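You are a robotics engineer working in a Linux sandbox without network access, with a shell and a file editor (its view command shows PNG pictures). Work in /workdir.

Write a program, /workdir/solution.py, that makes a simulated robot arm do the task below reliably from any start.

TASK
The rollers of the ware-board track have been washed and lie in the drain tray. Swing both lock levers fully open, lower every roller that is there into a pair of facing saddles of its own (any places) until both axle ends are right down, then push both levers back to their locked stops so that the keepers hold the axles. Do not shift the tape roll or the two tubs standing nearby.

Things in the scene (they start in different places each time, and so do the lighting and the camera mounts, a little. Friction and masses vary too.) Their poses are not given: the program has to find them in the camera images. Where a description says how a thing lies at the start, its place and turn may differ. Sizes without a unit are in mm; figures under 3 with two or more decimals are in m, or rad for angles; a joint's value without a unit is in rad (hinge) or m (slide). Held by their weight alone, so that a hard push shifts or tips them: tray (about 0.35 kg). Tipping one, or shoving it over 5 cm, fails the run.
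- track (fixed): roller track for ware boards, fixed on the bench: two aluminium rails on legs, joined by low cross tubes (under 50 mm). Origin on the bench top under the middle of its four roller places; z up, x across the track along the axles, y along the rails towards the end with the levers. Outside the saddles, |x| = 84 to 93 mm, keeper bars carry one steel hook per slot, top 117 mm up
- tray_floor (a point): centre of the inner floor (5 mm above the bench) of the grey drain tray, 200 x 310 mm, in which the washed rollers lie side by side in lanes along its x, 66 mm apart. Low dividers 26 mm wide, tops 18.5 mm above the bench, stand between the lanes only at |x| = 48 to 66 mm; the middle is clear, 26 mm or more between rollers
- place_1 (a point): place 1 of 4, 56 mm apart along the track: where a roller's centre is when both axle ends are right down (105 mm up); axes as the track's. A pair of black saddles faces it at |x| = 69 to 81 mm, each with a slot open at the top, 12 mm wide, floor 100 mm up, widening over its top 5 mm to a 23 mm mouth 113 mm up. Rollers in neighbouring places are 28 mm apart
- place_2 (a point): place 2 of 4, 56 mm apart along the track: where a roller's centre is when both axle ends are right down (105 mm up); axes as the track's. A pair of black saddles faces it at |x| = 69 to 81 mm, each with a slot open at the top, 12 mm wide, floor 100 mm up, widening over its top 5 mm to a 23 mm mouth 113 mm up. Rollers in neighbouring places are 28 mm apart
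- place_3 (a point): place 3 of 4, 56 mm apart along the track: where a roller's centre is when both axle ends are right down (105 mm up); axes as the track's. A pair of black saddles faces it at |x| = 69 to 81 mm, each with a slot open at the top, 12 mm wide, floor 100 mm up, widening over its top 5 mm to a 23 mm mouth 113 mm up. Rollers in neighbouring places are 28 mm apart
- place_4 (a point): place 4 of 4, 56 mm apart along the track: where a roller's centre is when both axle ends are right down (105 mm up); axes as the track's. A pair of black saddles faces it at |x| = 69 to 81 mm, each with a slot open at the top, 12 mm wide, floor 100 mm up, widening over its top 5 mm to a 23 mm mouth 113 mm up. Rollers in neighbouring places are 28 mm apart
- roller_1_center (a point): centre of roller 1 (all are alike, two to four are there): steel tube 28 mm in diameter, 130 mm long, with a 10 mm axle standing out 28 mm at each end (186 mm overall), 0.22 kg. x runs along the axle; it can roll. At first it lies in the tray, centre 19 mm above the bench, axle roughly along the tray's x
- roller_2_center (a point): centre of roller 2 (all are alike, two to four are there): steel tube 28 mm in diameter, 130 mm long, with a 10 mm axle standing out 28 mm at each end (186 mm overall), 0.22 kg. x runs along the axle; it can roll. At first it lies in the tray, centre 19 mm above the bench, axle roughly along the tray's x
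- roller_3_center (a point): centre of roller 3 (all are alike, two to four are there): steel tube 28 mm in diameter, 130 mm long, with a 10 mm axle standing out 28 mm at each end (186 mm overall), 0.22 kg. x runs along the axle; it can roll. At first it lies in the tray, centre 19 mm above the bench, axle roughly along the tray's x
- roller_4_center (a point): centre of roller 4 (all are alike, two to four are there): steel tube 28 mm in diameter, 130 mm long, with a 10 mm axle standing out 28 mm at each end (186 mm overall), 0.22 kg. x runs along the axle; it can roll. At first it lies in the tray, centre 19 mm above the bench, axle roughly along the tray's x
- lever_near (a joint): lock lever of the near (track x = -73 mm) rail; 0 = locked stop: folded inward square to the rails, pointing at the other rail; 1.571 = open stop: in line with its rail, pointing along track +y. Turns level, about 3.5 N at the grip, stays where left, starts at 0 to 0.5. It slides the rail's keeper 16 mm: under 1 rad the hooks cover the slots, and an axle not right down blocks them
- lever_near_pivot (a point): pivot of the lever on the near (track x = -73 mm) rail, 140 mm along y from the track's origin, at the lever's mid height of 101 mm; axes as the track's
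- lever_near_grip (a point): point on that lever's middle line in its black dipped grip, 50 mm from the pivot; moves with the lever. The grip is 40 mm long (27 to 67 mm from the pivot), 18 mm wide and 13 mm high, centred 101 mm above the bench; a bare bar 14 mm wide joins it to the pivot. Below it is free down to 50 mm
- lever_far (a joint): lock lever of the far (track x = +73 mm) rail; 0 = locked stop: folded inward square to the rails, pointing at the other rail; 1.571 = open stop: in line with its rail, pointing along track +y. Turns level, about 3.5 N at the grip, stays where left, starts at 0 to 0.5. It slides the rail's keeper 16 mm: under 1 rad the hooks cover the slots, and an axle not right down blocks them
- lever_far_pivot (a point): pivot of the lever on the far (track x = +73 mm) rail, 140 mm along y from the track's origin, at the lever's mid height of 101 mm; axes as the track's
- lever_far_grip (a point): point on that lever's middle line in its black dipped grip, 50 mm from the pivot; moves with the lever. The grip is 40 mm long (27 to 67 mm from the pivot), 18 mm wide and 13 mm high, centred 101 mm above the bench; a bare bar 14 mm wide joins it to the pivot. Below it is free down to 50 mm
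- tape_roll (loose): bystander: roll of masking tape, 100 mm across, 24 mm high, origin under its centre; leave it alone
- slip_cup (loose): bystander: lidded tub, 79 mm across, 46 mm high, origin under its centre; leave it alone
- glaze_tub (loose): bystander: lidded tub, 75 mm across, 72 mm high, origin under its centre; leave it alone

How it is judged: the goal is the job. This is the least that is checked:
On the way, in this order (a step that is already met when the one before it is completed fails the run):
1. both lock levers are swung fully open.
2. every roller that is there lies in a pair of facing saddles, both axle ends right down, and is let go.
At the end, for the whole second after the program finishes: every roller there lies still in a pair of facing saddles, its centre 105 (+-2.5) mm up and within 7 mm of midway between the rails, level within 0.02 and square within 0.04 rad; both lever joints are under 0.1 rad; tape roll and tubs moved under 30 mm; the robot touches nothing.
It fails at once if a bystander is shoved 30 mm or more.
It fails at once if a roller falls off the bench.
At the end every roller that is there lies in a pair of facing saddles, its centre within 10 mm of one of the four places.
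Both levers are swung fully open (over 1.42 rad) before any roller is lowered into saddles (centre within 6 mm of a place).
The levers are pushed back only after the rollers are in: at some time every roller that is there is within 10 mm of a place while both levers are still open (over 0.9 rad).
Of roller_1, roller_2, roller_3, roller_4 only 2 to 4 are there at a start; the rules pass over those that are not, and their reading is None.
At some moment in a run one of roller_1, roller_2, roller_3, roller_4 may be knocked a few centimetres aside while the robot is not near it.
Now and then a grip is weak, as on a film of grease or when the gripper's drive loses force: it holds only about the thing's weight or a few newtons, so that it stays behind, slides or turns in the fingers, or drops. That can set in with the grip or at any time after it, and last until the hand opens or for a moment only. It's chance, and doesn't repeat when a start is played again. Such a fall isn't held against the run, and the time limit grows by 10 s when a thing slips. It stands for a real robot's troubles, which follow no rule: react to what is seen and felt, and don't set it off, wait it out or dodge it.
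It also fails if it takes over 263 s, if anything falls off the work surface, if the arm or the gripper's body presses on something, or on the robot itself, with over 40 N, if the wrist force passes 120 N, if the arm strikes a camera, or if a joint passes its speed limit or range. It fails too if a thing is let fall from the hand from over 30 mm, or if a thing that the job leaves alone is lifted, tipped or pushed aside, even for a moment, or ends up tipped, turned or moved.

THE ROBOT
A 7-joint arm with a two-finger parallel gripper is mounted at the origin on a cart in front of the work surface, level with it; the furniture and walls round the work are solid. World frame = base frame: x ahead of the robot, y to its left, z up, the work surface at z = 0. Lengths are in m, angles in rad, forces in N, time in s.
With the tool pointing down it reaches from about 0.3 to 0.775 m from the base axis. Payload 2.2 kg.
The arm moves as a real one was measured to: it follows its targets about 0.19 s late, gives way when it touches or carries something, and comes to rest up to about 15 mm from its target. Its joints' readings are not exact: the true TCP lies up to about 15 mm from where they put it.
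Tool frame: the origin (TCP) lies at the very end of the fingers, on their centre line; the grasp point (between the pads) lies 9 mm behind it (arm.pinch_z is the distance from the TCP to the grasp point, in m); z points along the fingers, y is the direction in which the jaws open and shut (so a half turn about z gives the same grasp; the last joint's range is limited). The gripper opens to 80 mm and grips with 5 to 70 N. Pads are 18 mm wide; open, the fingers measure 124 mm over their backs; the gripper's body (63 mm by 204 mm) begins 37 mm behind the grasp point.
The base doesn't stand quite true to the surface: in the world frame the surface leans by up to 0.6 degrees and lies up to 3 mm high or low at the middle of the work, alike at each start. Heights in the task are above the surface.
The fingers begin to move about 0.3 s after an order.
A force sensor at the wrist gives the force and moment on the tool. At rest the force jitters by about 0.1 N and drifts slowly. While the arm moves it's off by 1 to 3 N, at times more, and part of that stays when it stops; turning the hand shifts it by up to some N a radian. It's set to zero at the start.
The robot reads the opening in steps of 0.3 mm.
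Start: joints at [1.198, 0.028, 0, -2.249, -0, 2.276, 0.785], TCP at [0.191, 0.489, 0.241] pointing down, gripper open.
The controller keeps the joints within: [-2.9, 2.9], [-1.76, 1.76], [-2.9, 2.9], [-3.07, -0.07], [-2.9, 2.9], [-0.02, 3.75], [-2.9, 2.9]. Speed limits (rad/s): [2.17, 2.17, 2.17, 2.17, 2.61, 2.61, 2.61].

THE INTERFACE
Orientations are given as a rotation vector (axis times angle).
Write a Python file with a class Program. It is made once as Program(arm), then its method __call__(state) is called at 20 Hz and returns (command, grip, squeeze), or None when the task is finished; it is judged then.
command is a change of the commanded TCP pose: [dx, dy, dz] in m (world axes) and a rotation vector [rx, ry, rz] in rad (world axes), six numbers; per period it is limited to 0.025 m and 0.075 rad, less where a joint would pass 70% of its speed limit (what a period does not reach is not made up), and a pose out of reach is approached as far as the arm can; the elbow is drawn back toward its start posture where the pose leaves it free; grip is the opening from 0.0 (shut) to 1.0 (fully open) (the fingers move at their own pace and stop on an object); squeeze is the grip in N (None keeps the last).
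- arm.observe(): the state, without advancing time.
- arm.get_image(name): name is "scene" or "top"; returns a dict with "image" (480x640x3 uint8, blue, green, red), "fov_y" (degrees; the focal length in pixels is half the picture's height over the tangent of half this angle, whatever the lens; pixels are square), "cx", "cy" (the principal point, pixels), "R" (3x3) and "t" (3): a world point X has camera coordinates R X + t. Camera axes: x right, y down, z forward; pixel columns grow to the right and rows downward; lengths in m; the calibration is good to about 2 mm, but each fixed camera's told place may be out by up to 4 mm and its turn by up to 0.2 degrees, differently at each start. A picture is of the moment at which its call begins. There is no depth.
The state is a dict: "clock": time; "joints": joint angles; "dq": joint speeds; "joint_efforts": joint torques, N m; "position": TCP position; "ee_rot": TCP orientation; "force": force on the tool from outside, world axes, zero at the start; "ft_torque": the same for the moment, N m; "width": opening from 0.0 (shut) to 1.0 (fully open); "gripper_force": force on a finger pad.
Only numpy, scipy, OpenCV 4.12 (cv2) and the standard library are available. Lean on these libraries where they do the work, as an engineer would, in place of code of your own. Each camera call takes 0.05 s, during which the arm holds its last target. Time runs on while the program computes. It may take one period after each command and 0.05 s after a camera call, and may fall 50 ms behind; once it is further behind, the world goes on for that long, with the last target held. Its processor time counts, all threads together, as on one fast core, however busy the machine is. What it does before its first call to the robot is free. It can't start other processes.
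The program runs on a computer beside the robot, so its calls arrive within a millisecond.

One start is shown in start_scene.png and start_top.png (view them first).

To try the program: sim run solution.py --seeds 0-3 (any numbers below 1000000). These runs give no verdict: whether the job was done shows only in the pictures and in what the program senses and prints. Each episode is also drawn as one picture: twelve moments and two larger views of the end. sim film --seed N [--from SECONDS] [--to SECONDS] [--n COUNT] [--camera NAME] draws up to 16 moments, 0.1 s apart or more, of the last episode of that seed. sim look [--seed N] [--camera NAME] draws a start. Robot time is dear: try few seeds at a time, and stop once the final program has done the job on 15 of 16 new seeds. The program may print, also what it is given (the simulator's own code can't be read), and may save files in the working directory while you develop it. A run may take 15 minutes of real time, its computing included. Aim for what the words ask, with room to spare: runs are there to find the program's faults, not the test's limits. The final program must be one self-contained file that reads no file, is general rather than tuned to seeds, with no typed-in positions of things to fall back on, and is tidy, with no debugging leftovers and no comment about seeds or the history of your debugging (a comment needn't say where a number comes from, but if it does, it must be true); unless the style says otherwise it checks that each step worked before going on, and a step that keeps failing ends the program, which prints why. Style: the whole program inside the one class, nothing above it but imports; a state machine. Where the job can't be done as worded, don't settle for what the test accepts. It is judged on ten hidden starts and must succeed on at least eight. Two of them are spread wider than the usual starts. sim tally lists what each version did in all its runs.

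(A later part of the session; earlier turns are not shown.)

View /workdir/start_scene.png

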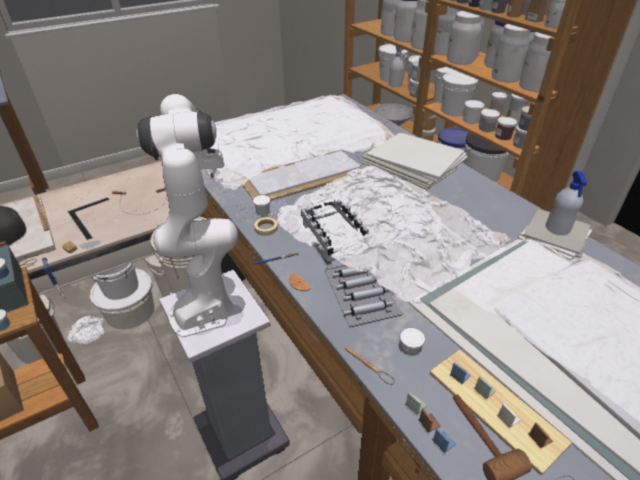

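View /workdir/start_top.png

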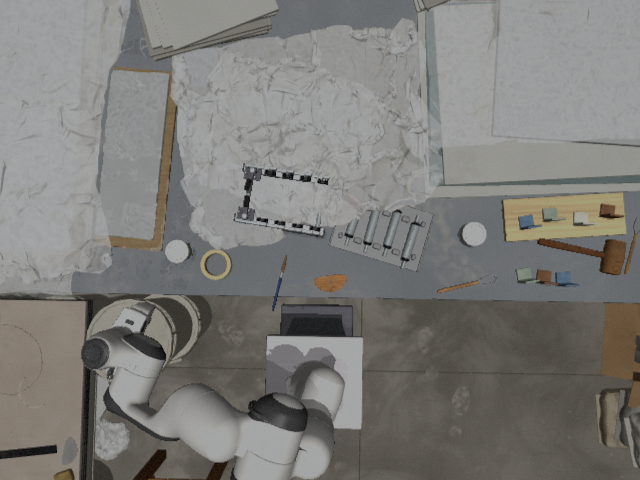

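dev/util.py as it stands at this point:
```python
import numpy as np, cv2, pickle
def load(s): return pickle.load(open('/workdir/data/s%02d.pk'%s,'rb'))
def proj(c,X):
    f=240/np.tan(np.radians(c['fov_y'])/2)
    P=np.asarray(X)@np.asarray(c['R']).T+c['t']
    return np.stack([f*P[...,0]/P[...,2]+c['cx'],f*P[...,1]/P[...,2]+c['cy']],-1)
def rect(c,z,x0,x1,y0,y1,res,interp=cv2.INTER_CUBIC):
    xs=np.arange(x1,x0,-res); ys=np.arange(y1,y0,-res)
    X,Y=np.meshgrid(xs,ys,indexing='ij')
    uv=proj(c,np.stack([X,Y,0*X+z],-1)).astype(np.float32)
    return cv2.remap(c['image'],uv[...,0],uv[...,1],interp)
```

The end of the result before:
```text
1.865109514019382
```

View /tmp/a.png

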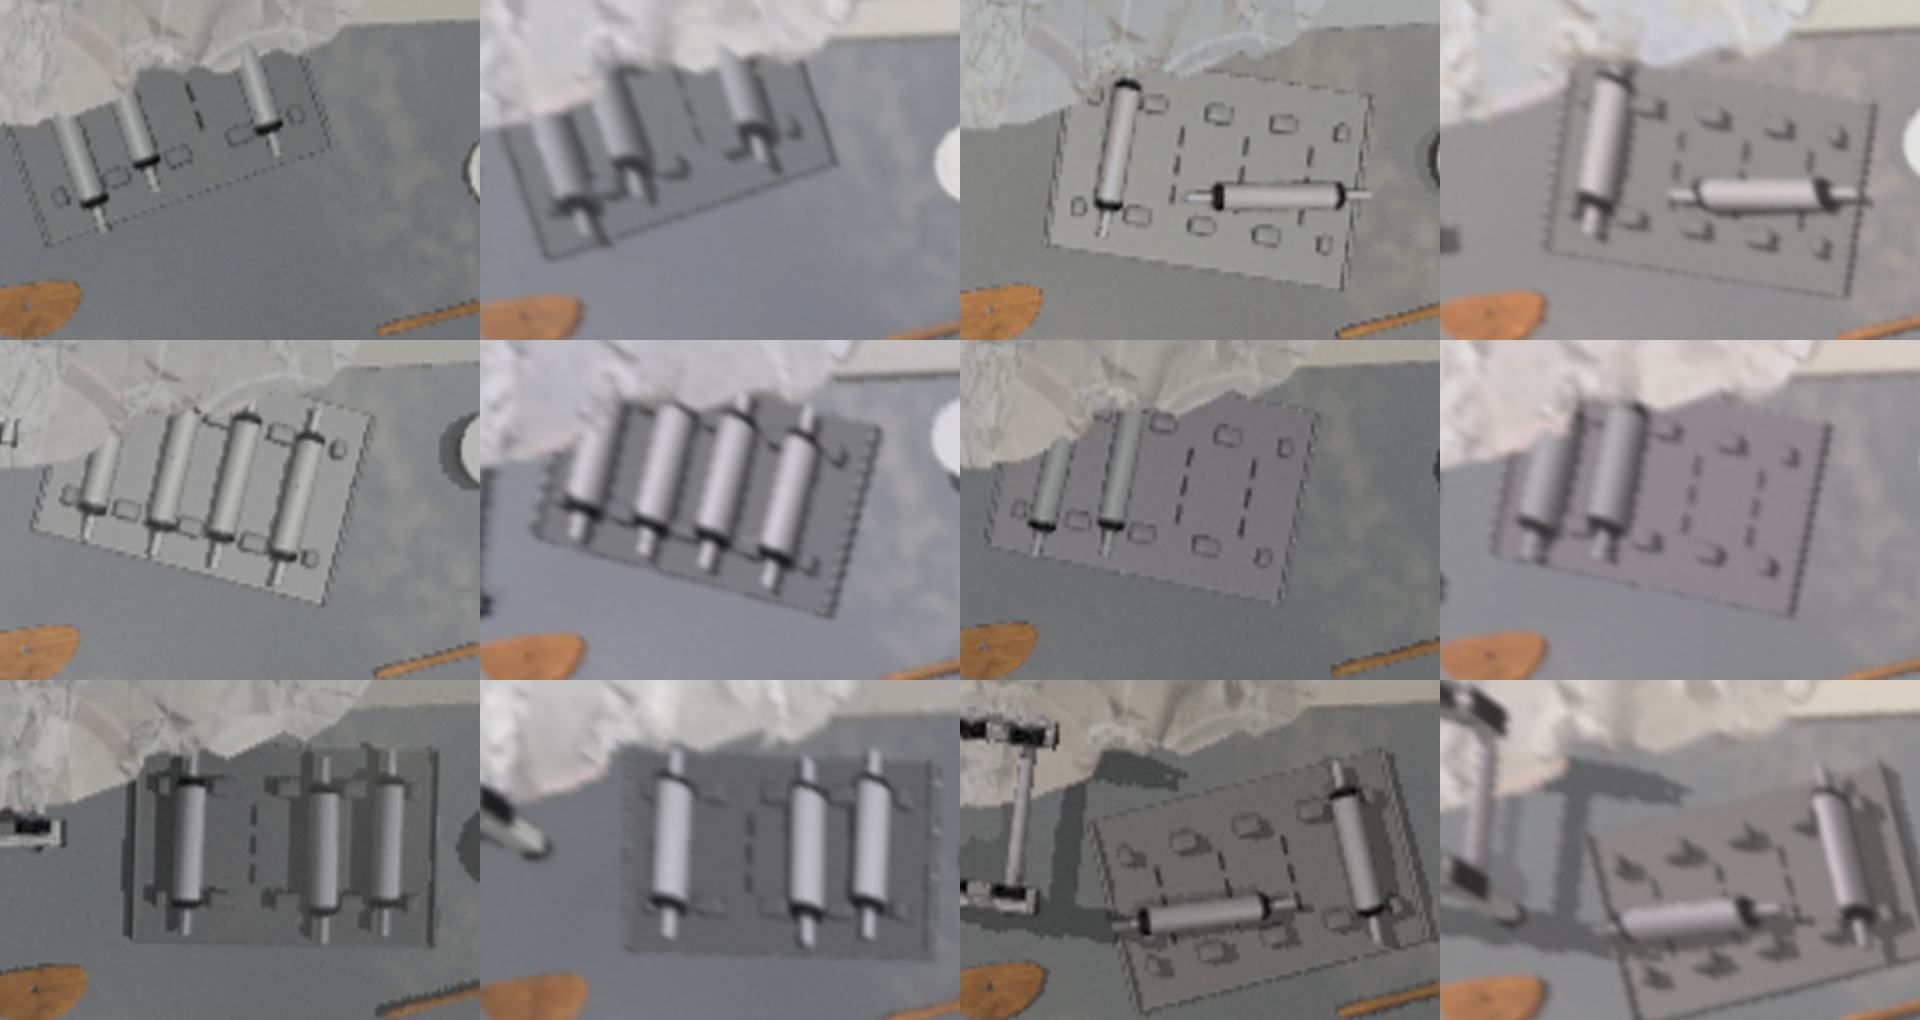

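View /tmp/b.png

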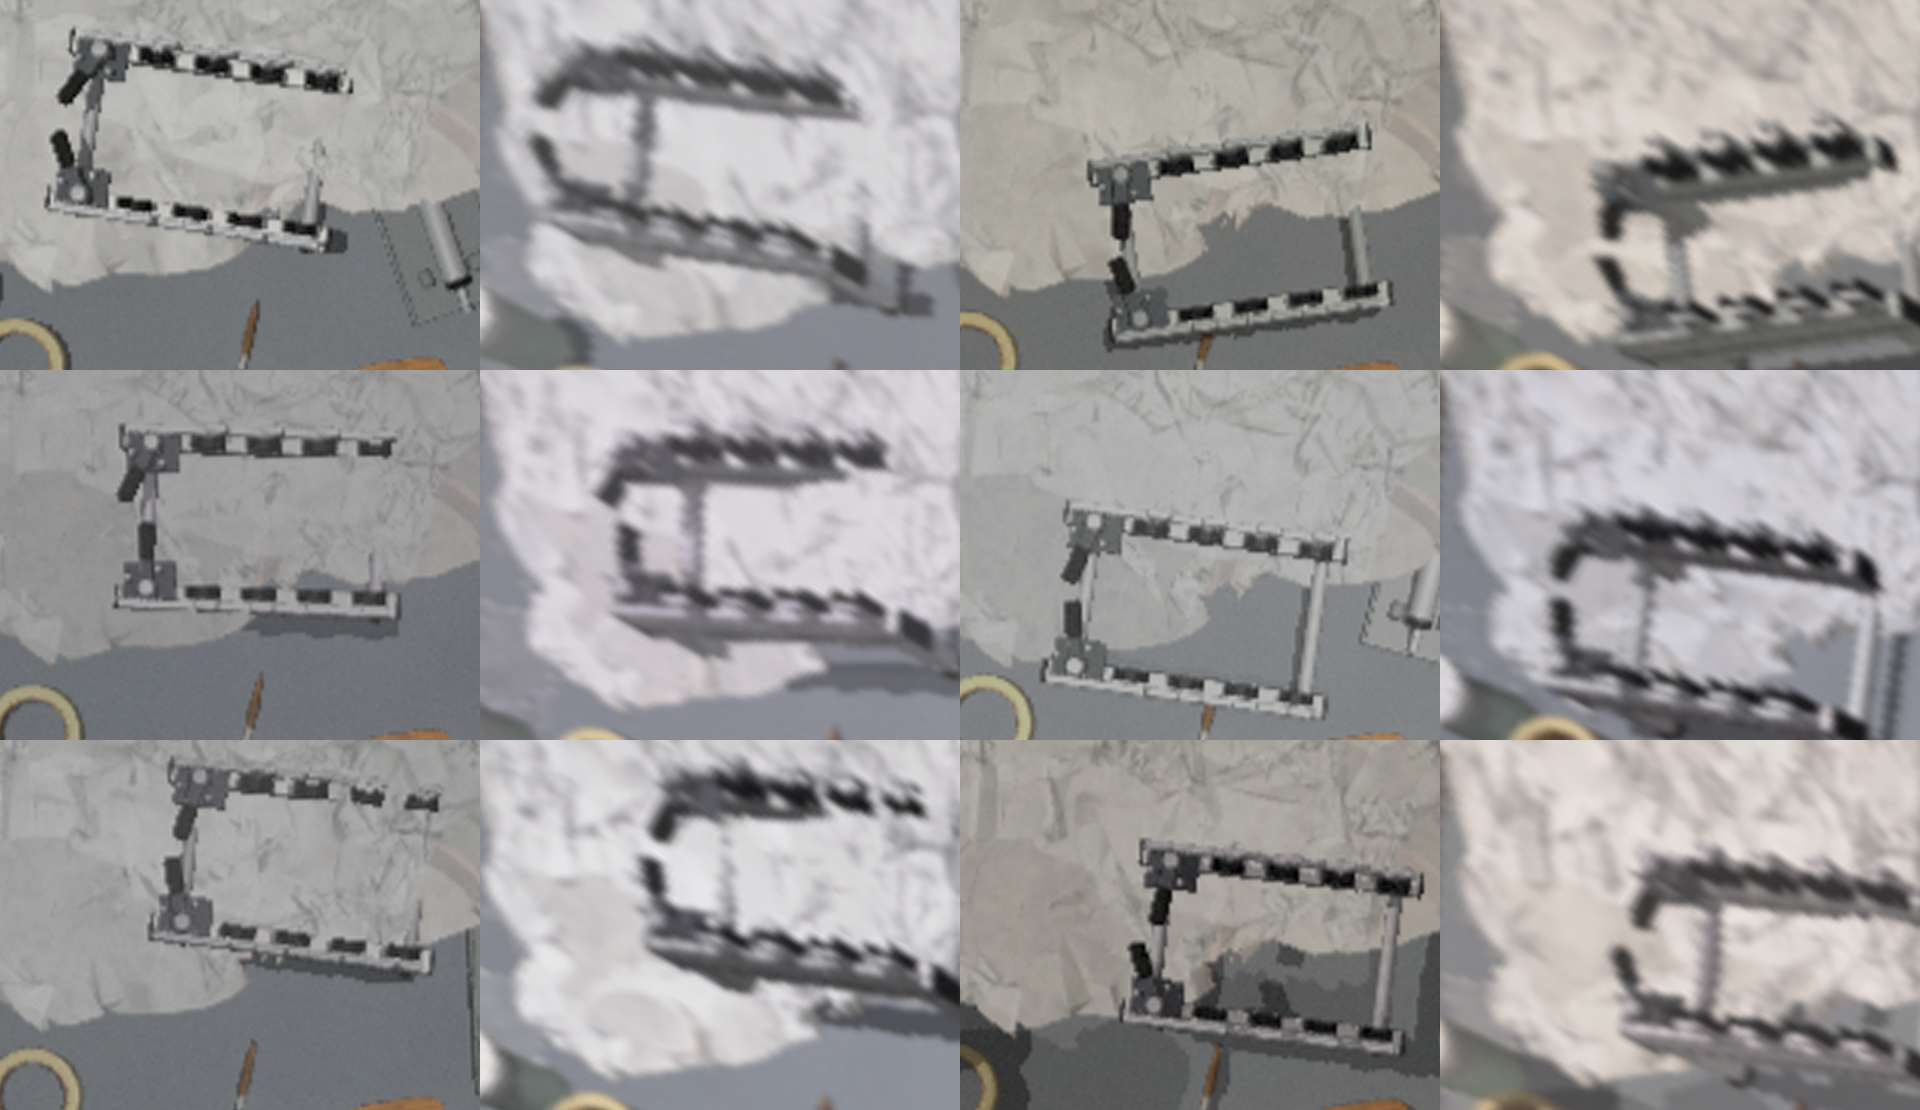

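```bash
cd /workdir; cat > dev/exp1.py <<'E'
import numpy as np, pickle
from scipy.spatial.transform import Rotation as Ro
def down(y): return Ro.from_euler('z',y)*Ro.from_rotvec([np.pi,0,0])
class Program:
    def __init__(s, arm):
        s.arm=arm; s.g=None; s.log=[]; s.im=[]; s.grip=1.; s.sq=20
    def __call__(s, st):
        s.st=st
        if s.g is None:
            s.p=st['position'].copy(); s.r=Ro.from_rotvec(st['ee_rot']); s.g=s.run()
        s.log.append(dict(st,cp=s.p.copy(),cr=s.r.as_rotvec(),cg=s.grip))
        try: c=next(s.g)
        except StopIteration:
            pickle.dump((s.log,s.im),open('/workdir/data/exp1.pk','wb')); return None
        s.p+=c[:3]; s.r=Ro.from_rotvec(c[3:])*s.r
        return c,s.grip,s.sq
    def wait(s,t):
        for i in range(int(t*20)): yield np.zeros(6)
    def mv(s,p,y,T):
        d=np.r_[np.array(p)-s.p,(down(y)*s.r.inv()).as_rotvec()]
        u=np.linspace(0,1,int(T*20)+1); u=u*u*(3-2*u)
        for k in np.diff(u): yield d*k
    def snap(s):
        s.im.append((s.st,s.arm.get_image('top'),s.arm.get_image('scene')))
    def run(s):
        s.snap()
        for p,y,T in [((.48,.2,.2),0,2.5),((.48,.05,.17),0,1.2),((.48,-.28,.17),0,2),((.48,-.28,.08),0,1),((.36,-.1,.08),0,1.5),((.36,-.1,.08),1.57,2),((.36,-.1,.08),0,2)]:
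            yield from s.mv(p,y,T); yield from s.wait(1.2); s.snap()
        s.grip=0
        yield from s.wait(1.5); s.snap()
        for d in ([.01,0,0],[0,.01,0],[-.01,0,0],[0,-.01,0]):
            yield from s.mv(s.p+d,0,1); yield from s.wait(.5)
        yield from s.mv((.36,-.1,.035),0,1); yield from s.wait(.5)
        f0=s.st['force'].copy()
        while s.st['force'][2]-f0[2]<15 and s.p[2]>-.04: yield np.array([0,0,-.001,0,0,0])
        yield from s.wait(1); s.snap()
        yield from s.mv(s.p+[0,0,.04],0,2); yield from s.wait(1)
E
time sim run dev/exp1.py --seeds 1; cd dev; cat > plot.py <<'E'
import numpy as np, cv2
def plot(t,rows,fn,W=1800,H=220):
    out=[]
    cols=[(0,0,220),(0,150,0),(220,0,0),(0,0,0),(180,0,180),(0,160,200),(160,160,0)]
    for name,Y in rows:
        Y=np.asarray(Y,float).reshape(len(t),-1); im=np.full((H,W,3),255,np.uint8)
        lo,hi=Y.min(),Y.max(); hi+=1e-9
        fx=lambda t_:60+(t_-t[0])/(t[-1]-t[0])*(W-70); fy=lambda y:H-15-(y-lo)/(hi-lo)*(H-30)
        st=max(1,int((t[-1]-t[0])/30))
        for k in range(int(np.ceil(t[0])),int(t[-1])+1,st):
            cv2.line(im,(int(fx(k)),0),(int(fx(k)),H),(230,230,230)); cv2.putText(im,str(k),(int(fx(k)),H-2),0,.4,(0,0,0))
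        for v in np.linspace(lo,hi,5): cv2.putText(im,'%.3g'%v,(0,int(fy(v))),0,.4,(0,0,0)); cv2.line(im,(60,int(fy(v))),(W,int(fy(v))),(235,235,235))
        if lo<0<hi: cv2.line(im,(60,int(fy(0))),(W,int(fy(0))),(150,150,150))
        for j in range(Y.shape[1]): cv2.polylines(im,[np.c_[fx(t),fy(Y[:,j])].astype(np.int32)],False,cols[j],1,cv2.LINE_AA)
        cv2.putText(im,name,(70,14),0,.5,(0,0,0)); out.append(im)
    cv2.imwrite(fn,np.vstack(out))
E
python3 -c "
from util import *; from plot import plot
from scipy.spatial.transform import Rotation as Ro
L,I=pickle.load(open('../data/exp1.pk','rb'))
g=lambda k:np.array([l[k] for l in L]); t=g('clock')
plot(t,[('pos',g('position')),('err mm',np.clip(1e3*(g('position')-g('cp')),-20,20)),('roterr',np.clip((Ro.from_rotvec(g('ee_rot'))*Ro.from_rotvec(g('cr')).inv()).as_rotvec(),-.06,.06)),('F',g('force')),('T',g('ft_torque')),('w',np.c_[g('width'),g('cg')])],'/tmp/a.png')
ims=[np.hstack([cv2.resize(a['image'][110:330,200:480],None,fx=1.8,fy=1.8,interpolation=2),cv2.resize(b['image'][120:340,200:480],None,fx=1.8,fy=1.8,interpolation=2)]) for s,a,b in I[1:9]]
cv2.imwrite('/tmp/b.png',np.vstack([np.hstack(ims[i:i+2]) for i in range(0,8,2)]))
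"
```

View /tmp/a.png

View /tmp/b.png

```text
seed 1: ran (37.75 s)
  peaks (forces smoothed over 0.04 s; joint_speed as a share of its limit): {'wrist_N': 11.64, 'joint_speed': 0.44}
seed 1 drawn, picture: /workdir/pics/film_27_1.png
1 run

real	0m39.992s
user	0m0.019s
sys	0m0.011s
```

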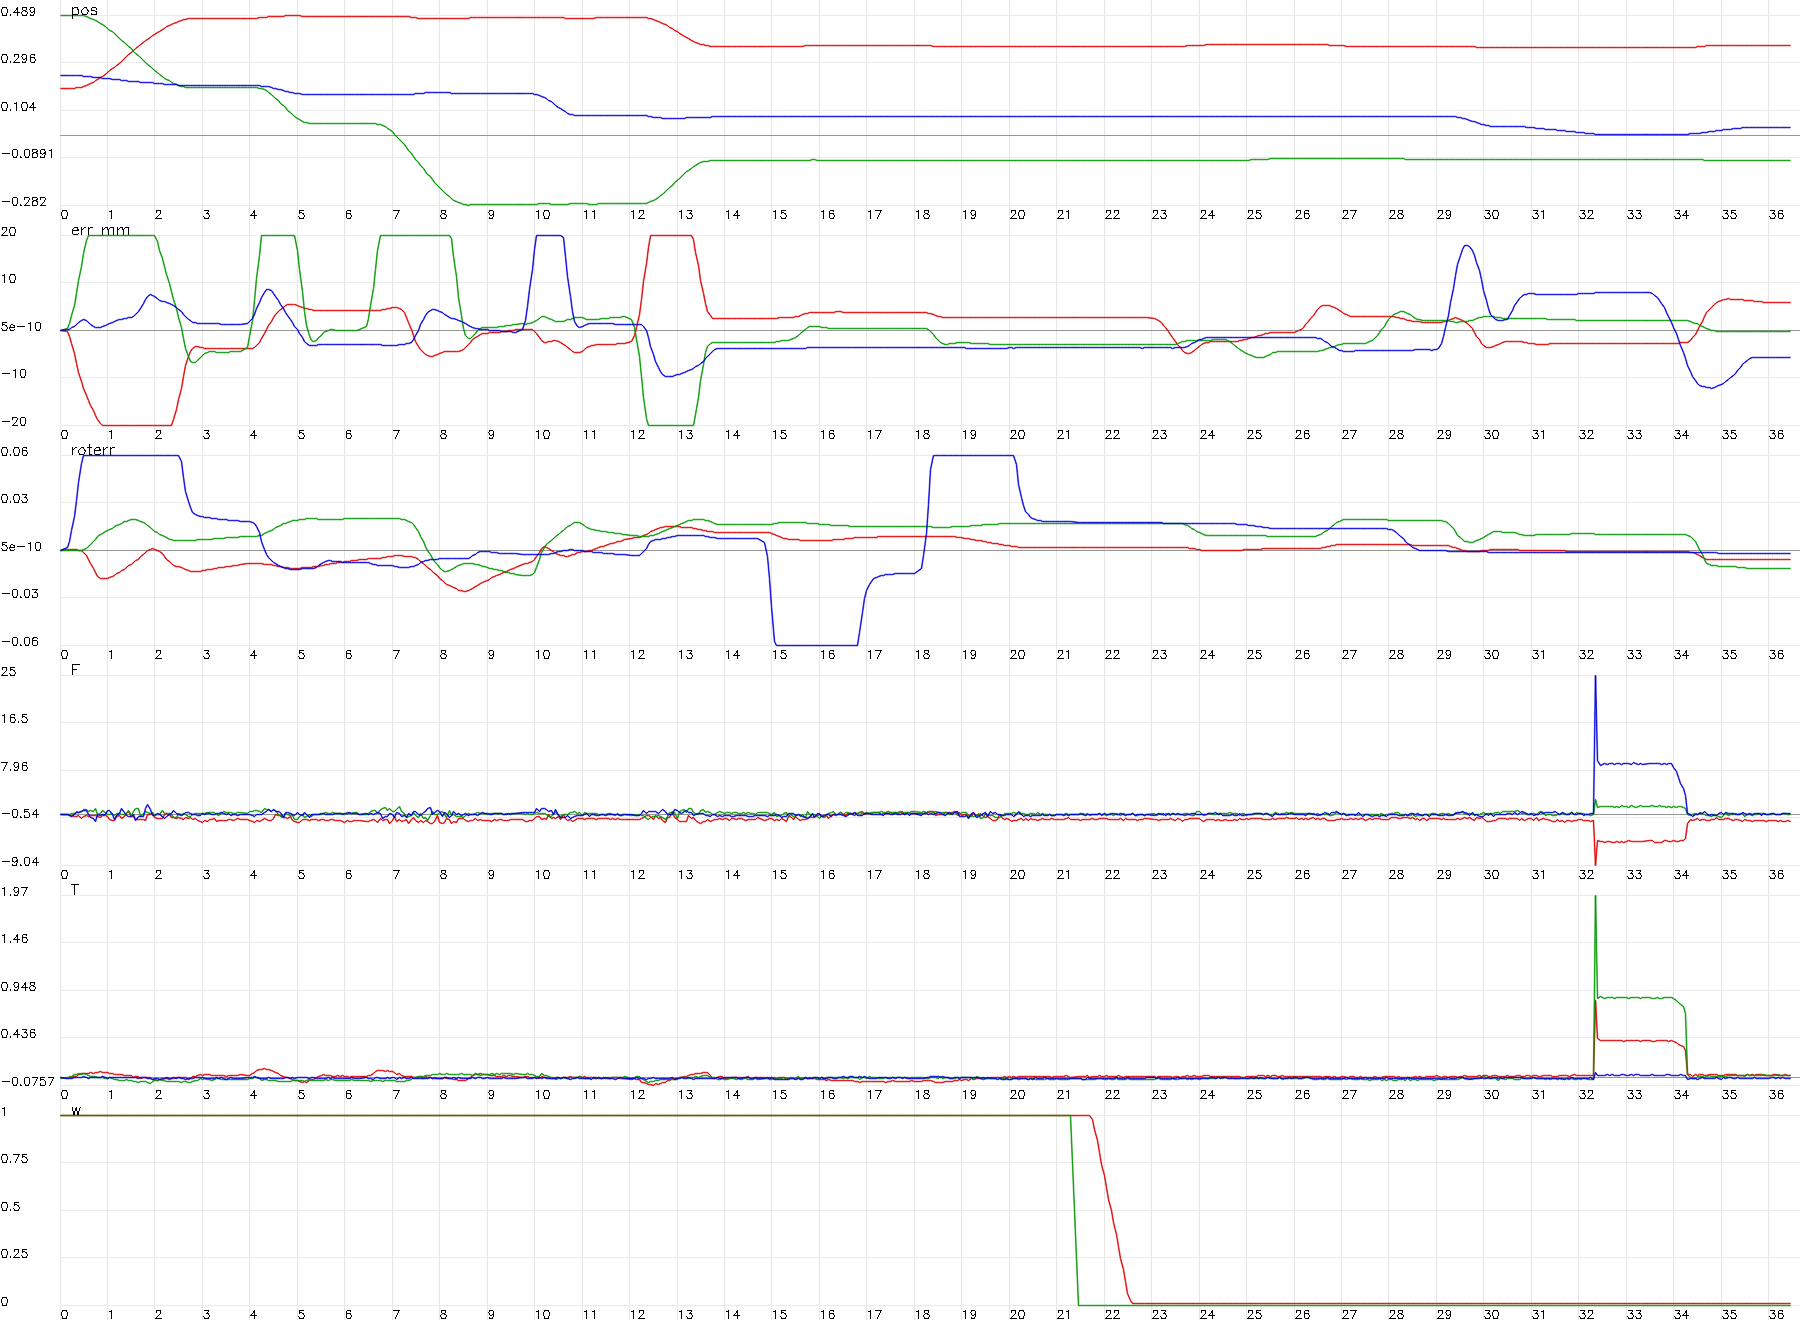

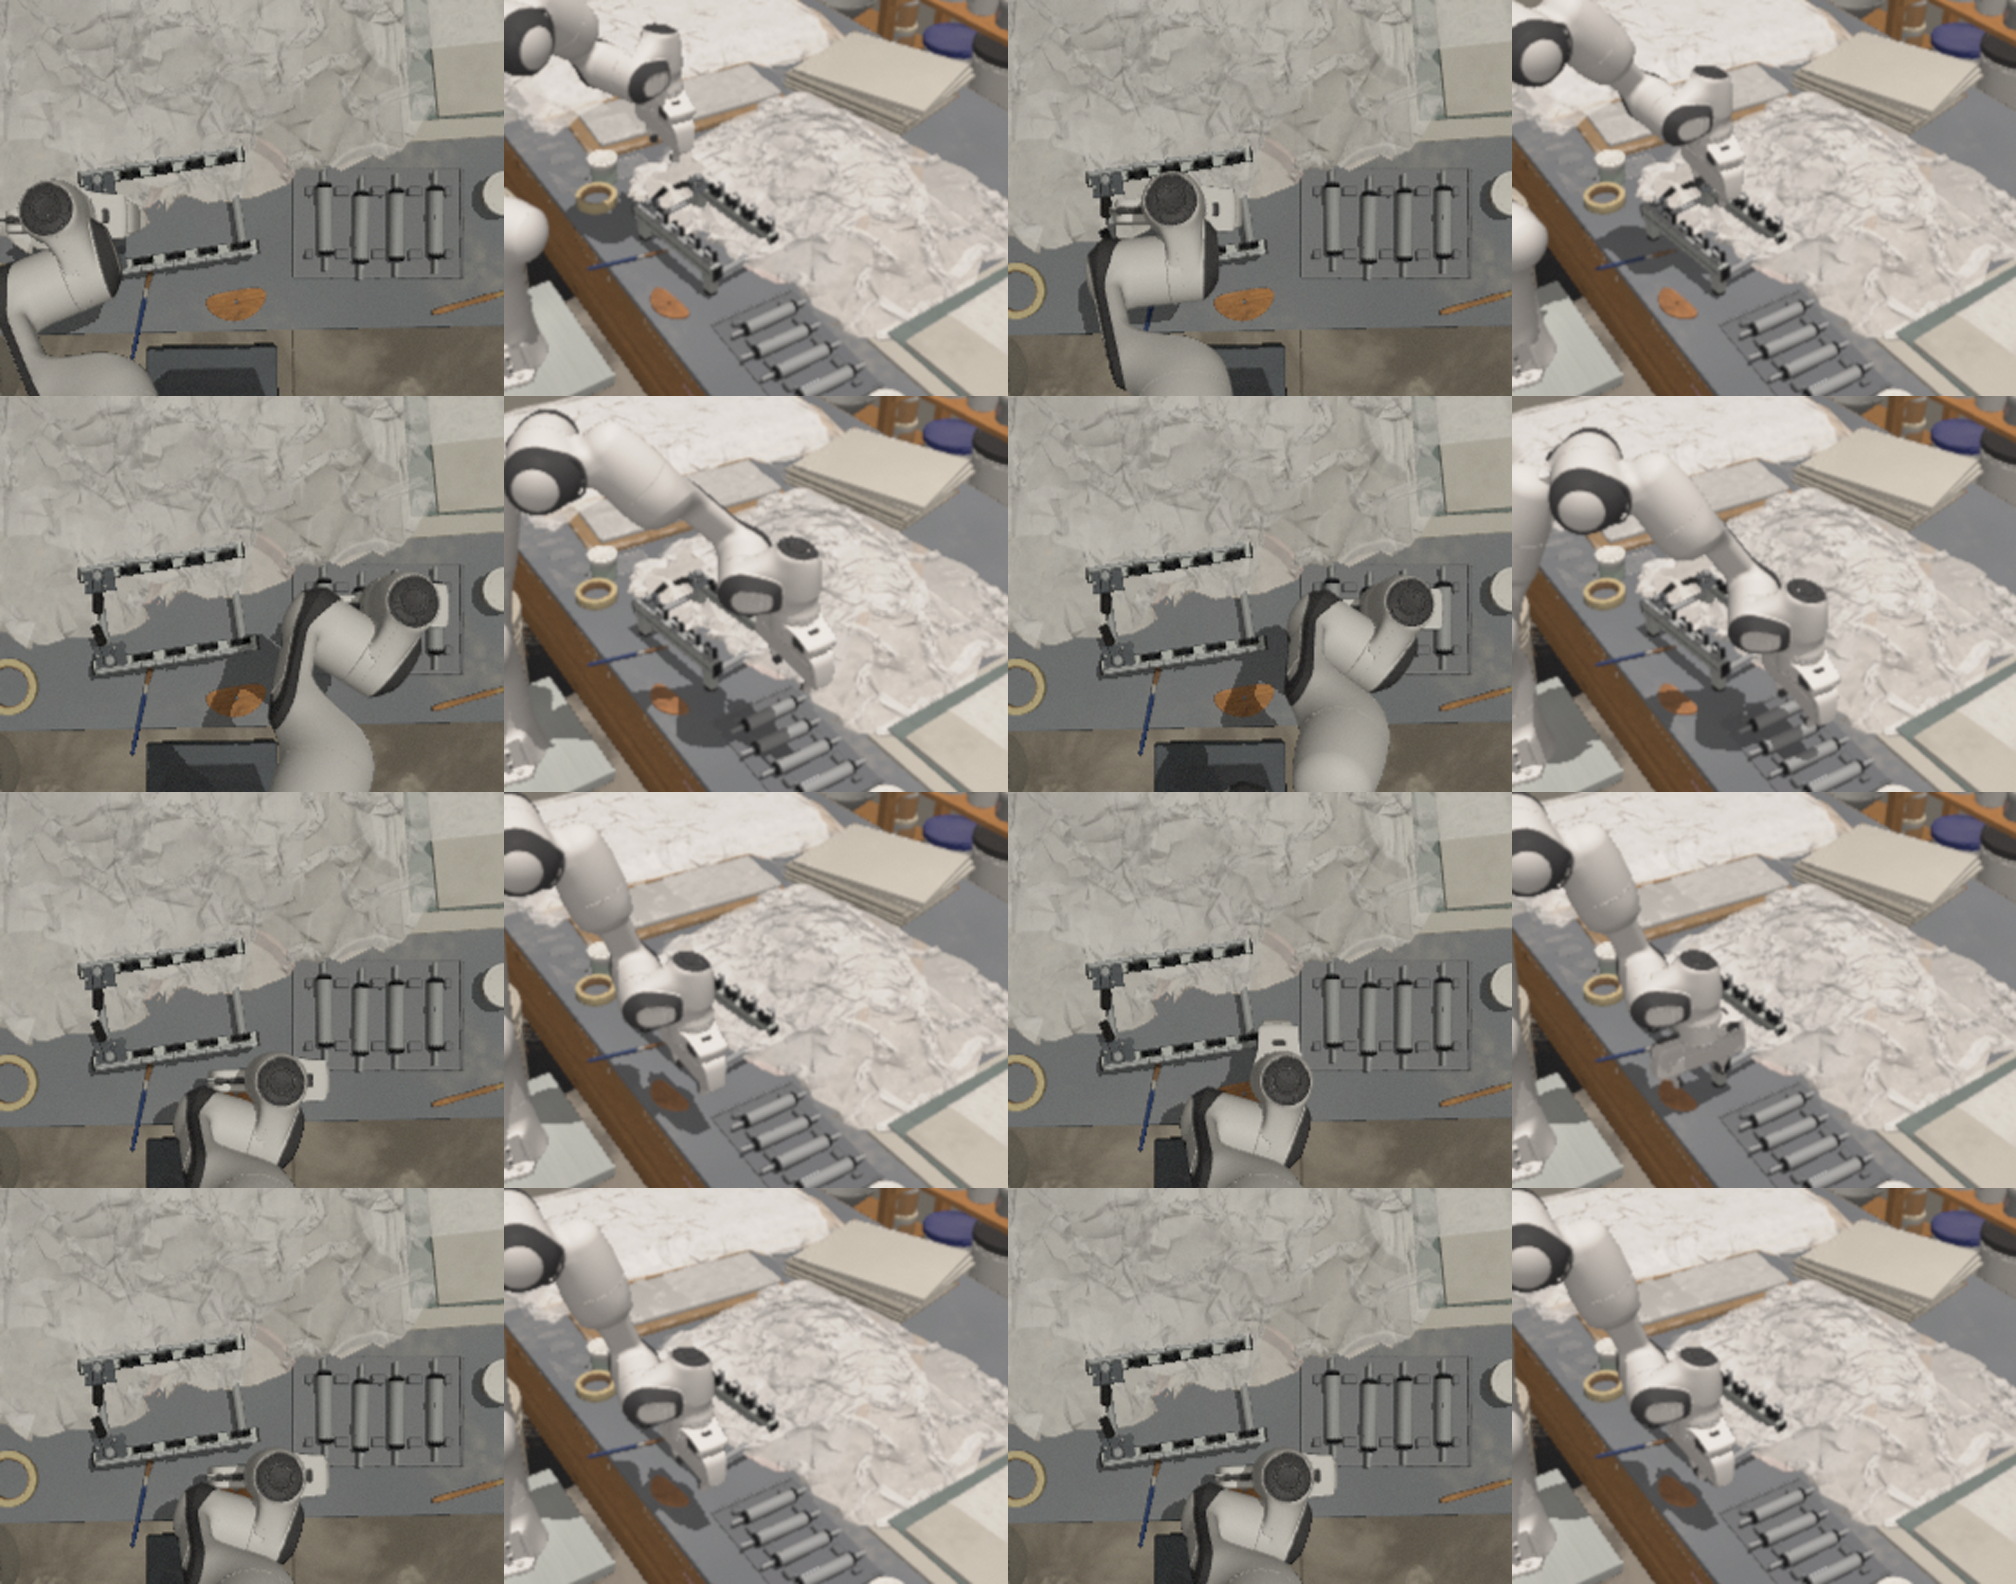

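```bash
cd /workdir/dev; cat > cap.py <<'E'
from util import *
from scipy.spatial.transform import Rotation as Ro
def patch(c,P,ex,ey,h,res):
    a=np.arange(-h,h+res/2,res); A,B=np.meshgrid(a,a,indexing='ij')
    uv=proj(c,P+A[...,None]*ex+B[...,None]*ey).astype(np.float32)
    return cv2.remap(c['image'],uv[...,0],uv[...,1],cv2.INTER_CUBIC)
if __name__=='__main__':
  L,I=pickle.load(open('../data/exp1.pk','rb'))
  rows=[]
  S=[(load(s)['st'],load(s)['top'],load(s)['scene']) for s in range(2,11)]
  for J in (I[:9],S):
   for cam,hh in ((1,.30),(2,.30),(1,.10),(2,.1)):
    r=[]
    for it in J:
        st=it[0]; R=Ro.from_rotvec(st['ee_rot']).as_matrix()
        p=patch(it[cam],st['position']-hh*R[:,2],-R[:,0],R[:,1],.11,.001)
        cv2.drawMarker(p,(110,110),(0,0,255),0,10); r.append(p)
    rows.append(np.hstack(r))
  cv2.imwrite('/tmp/a.png',np.vstack(rows[:6]))
E
python3 cap.py
```

View /tmp/a.png

View /workdir/pics/film_27_1.png

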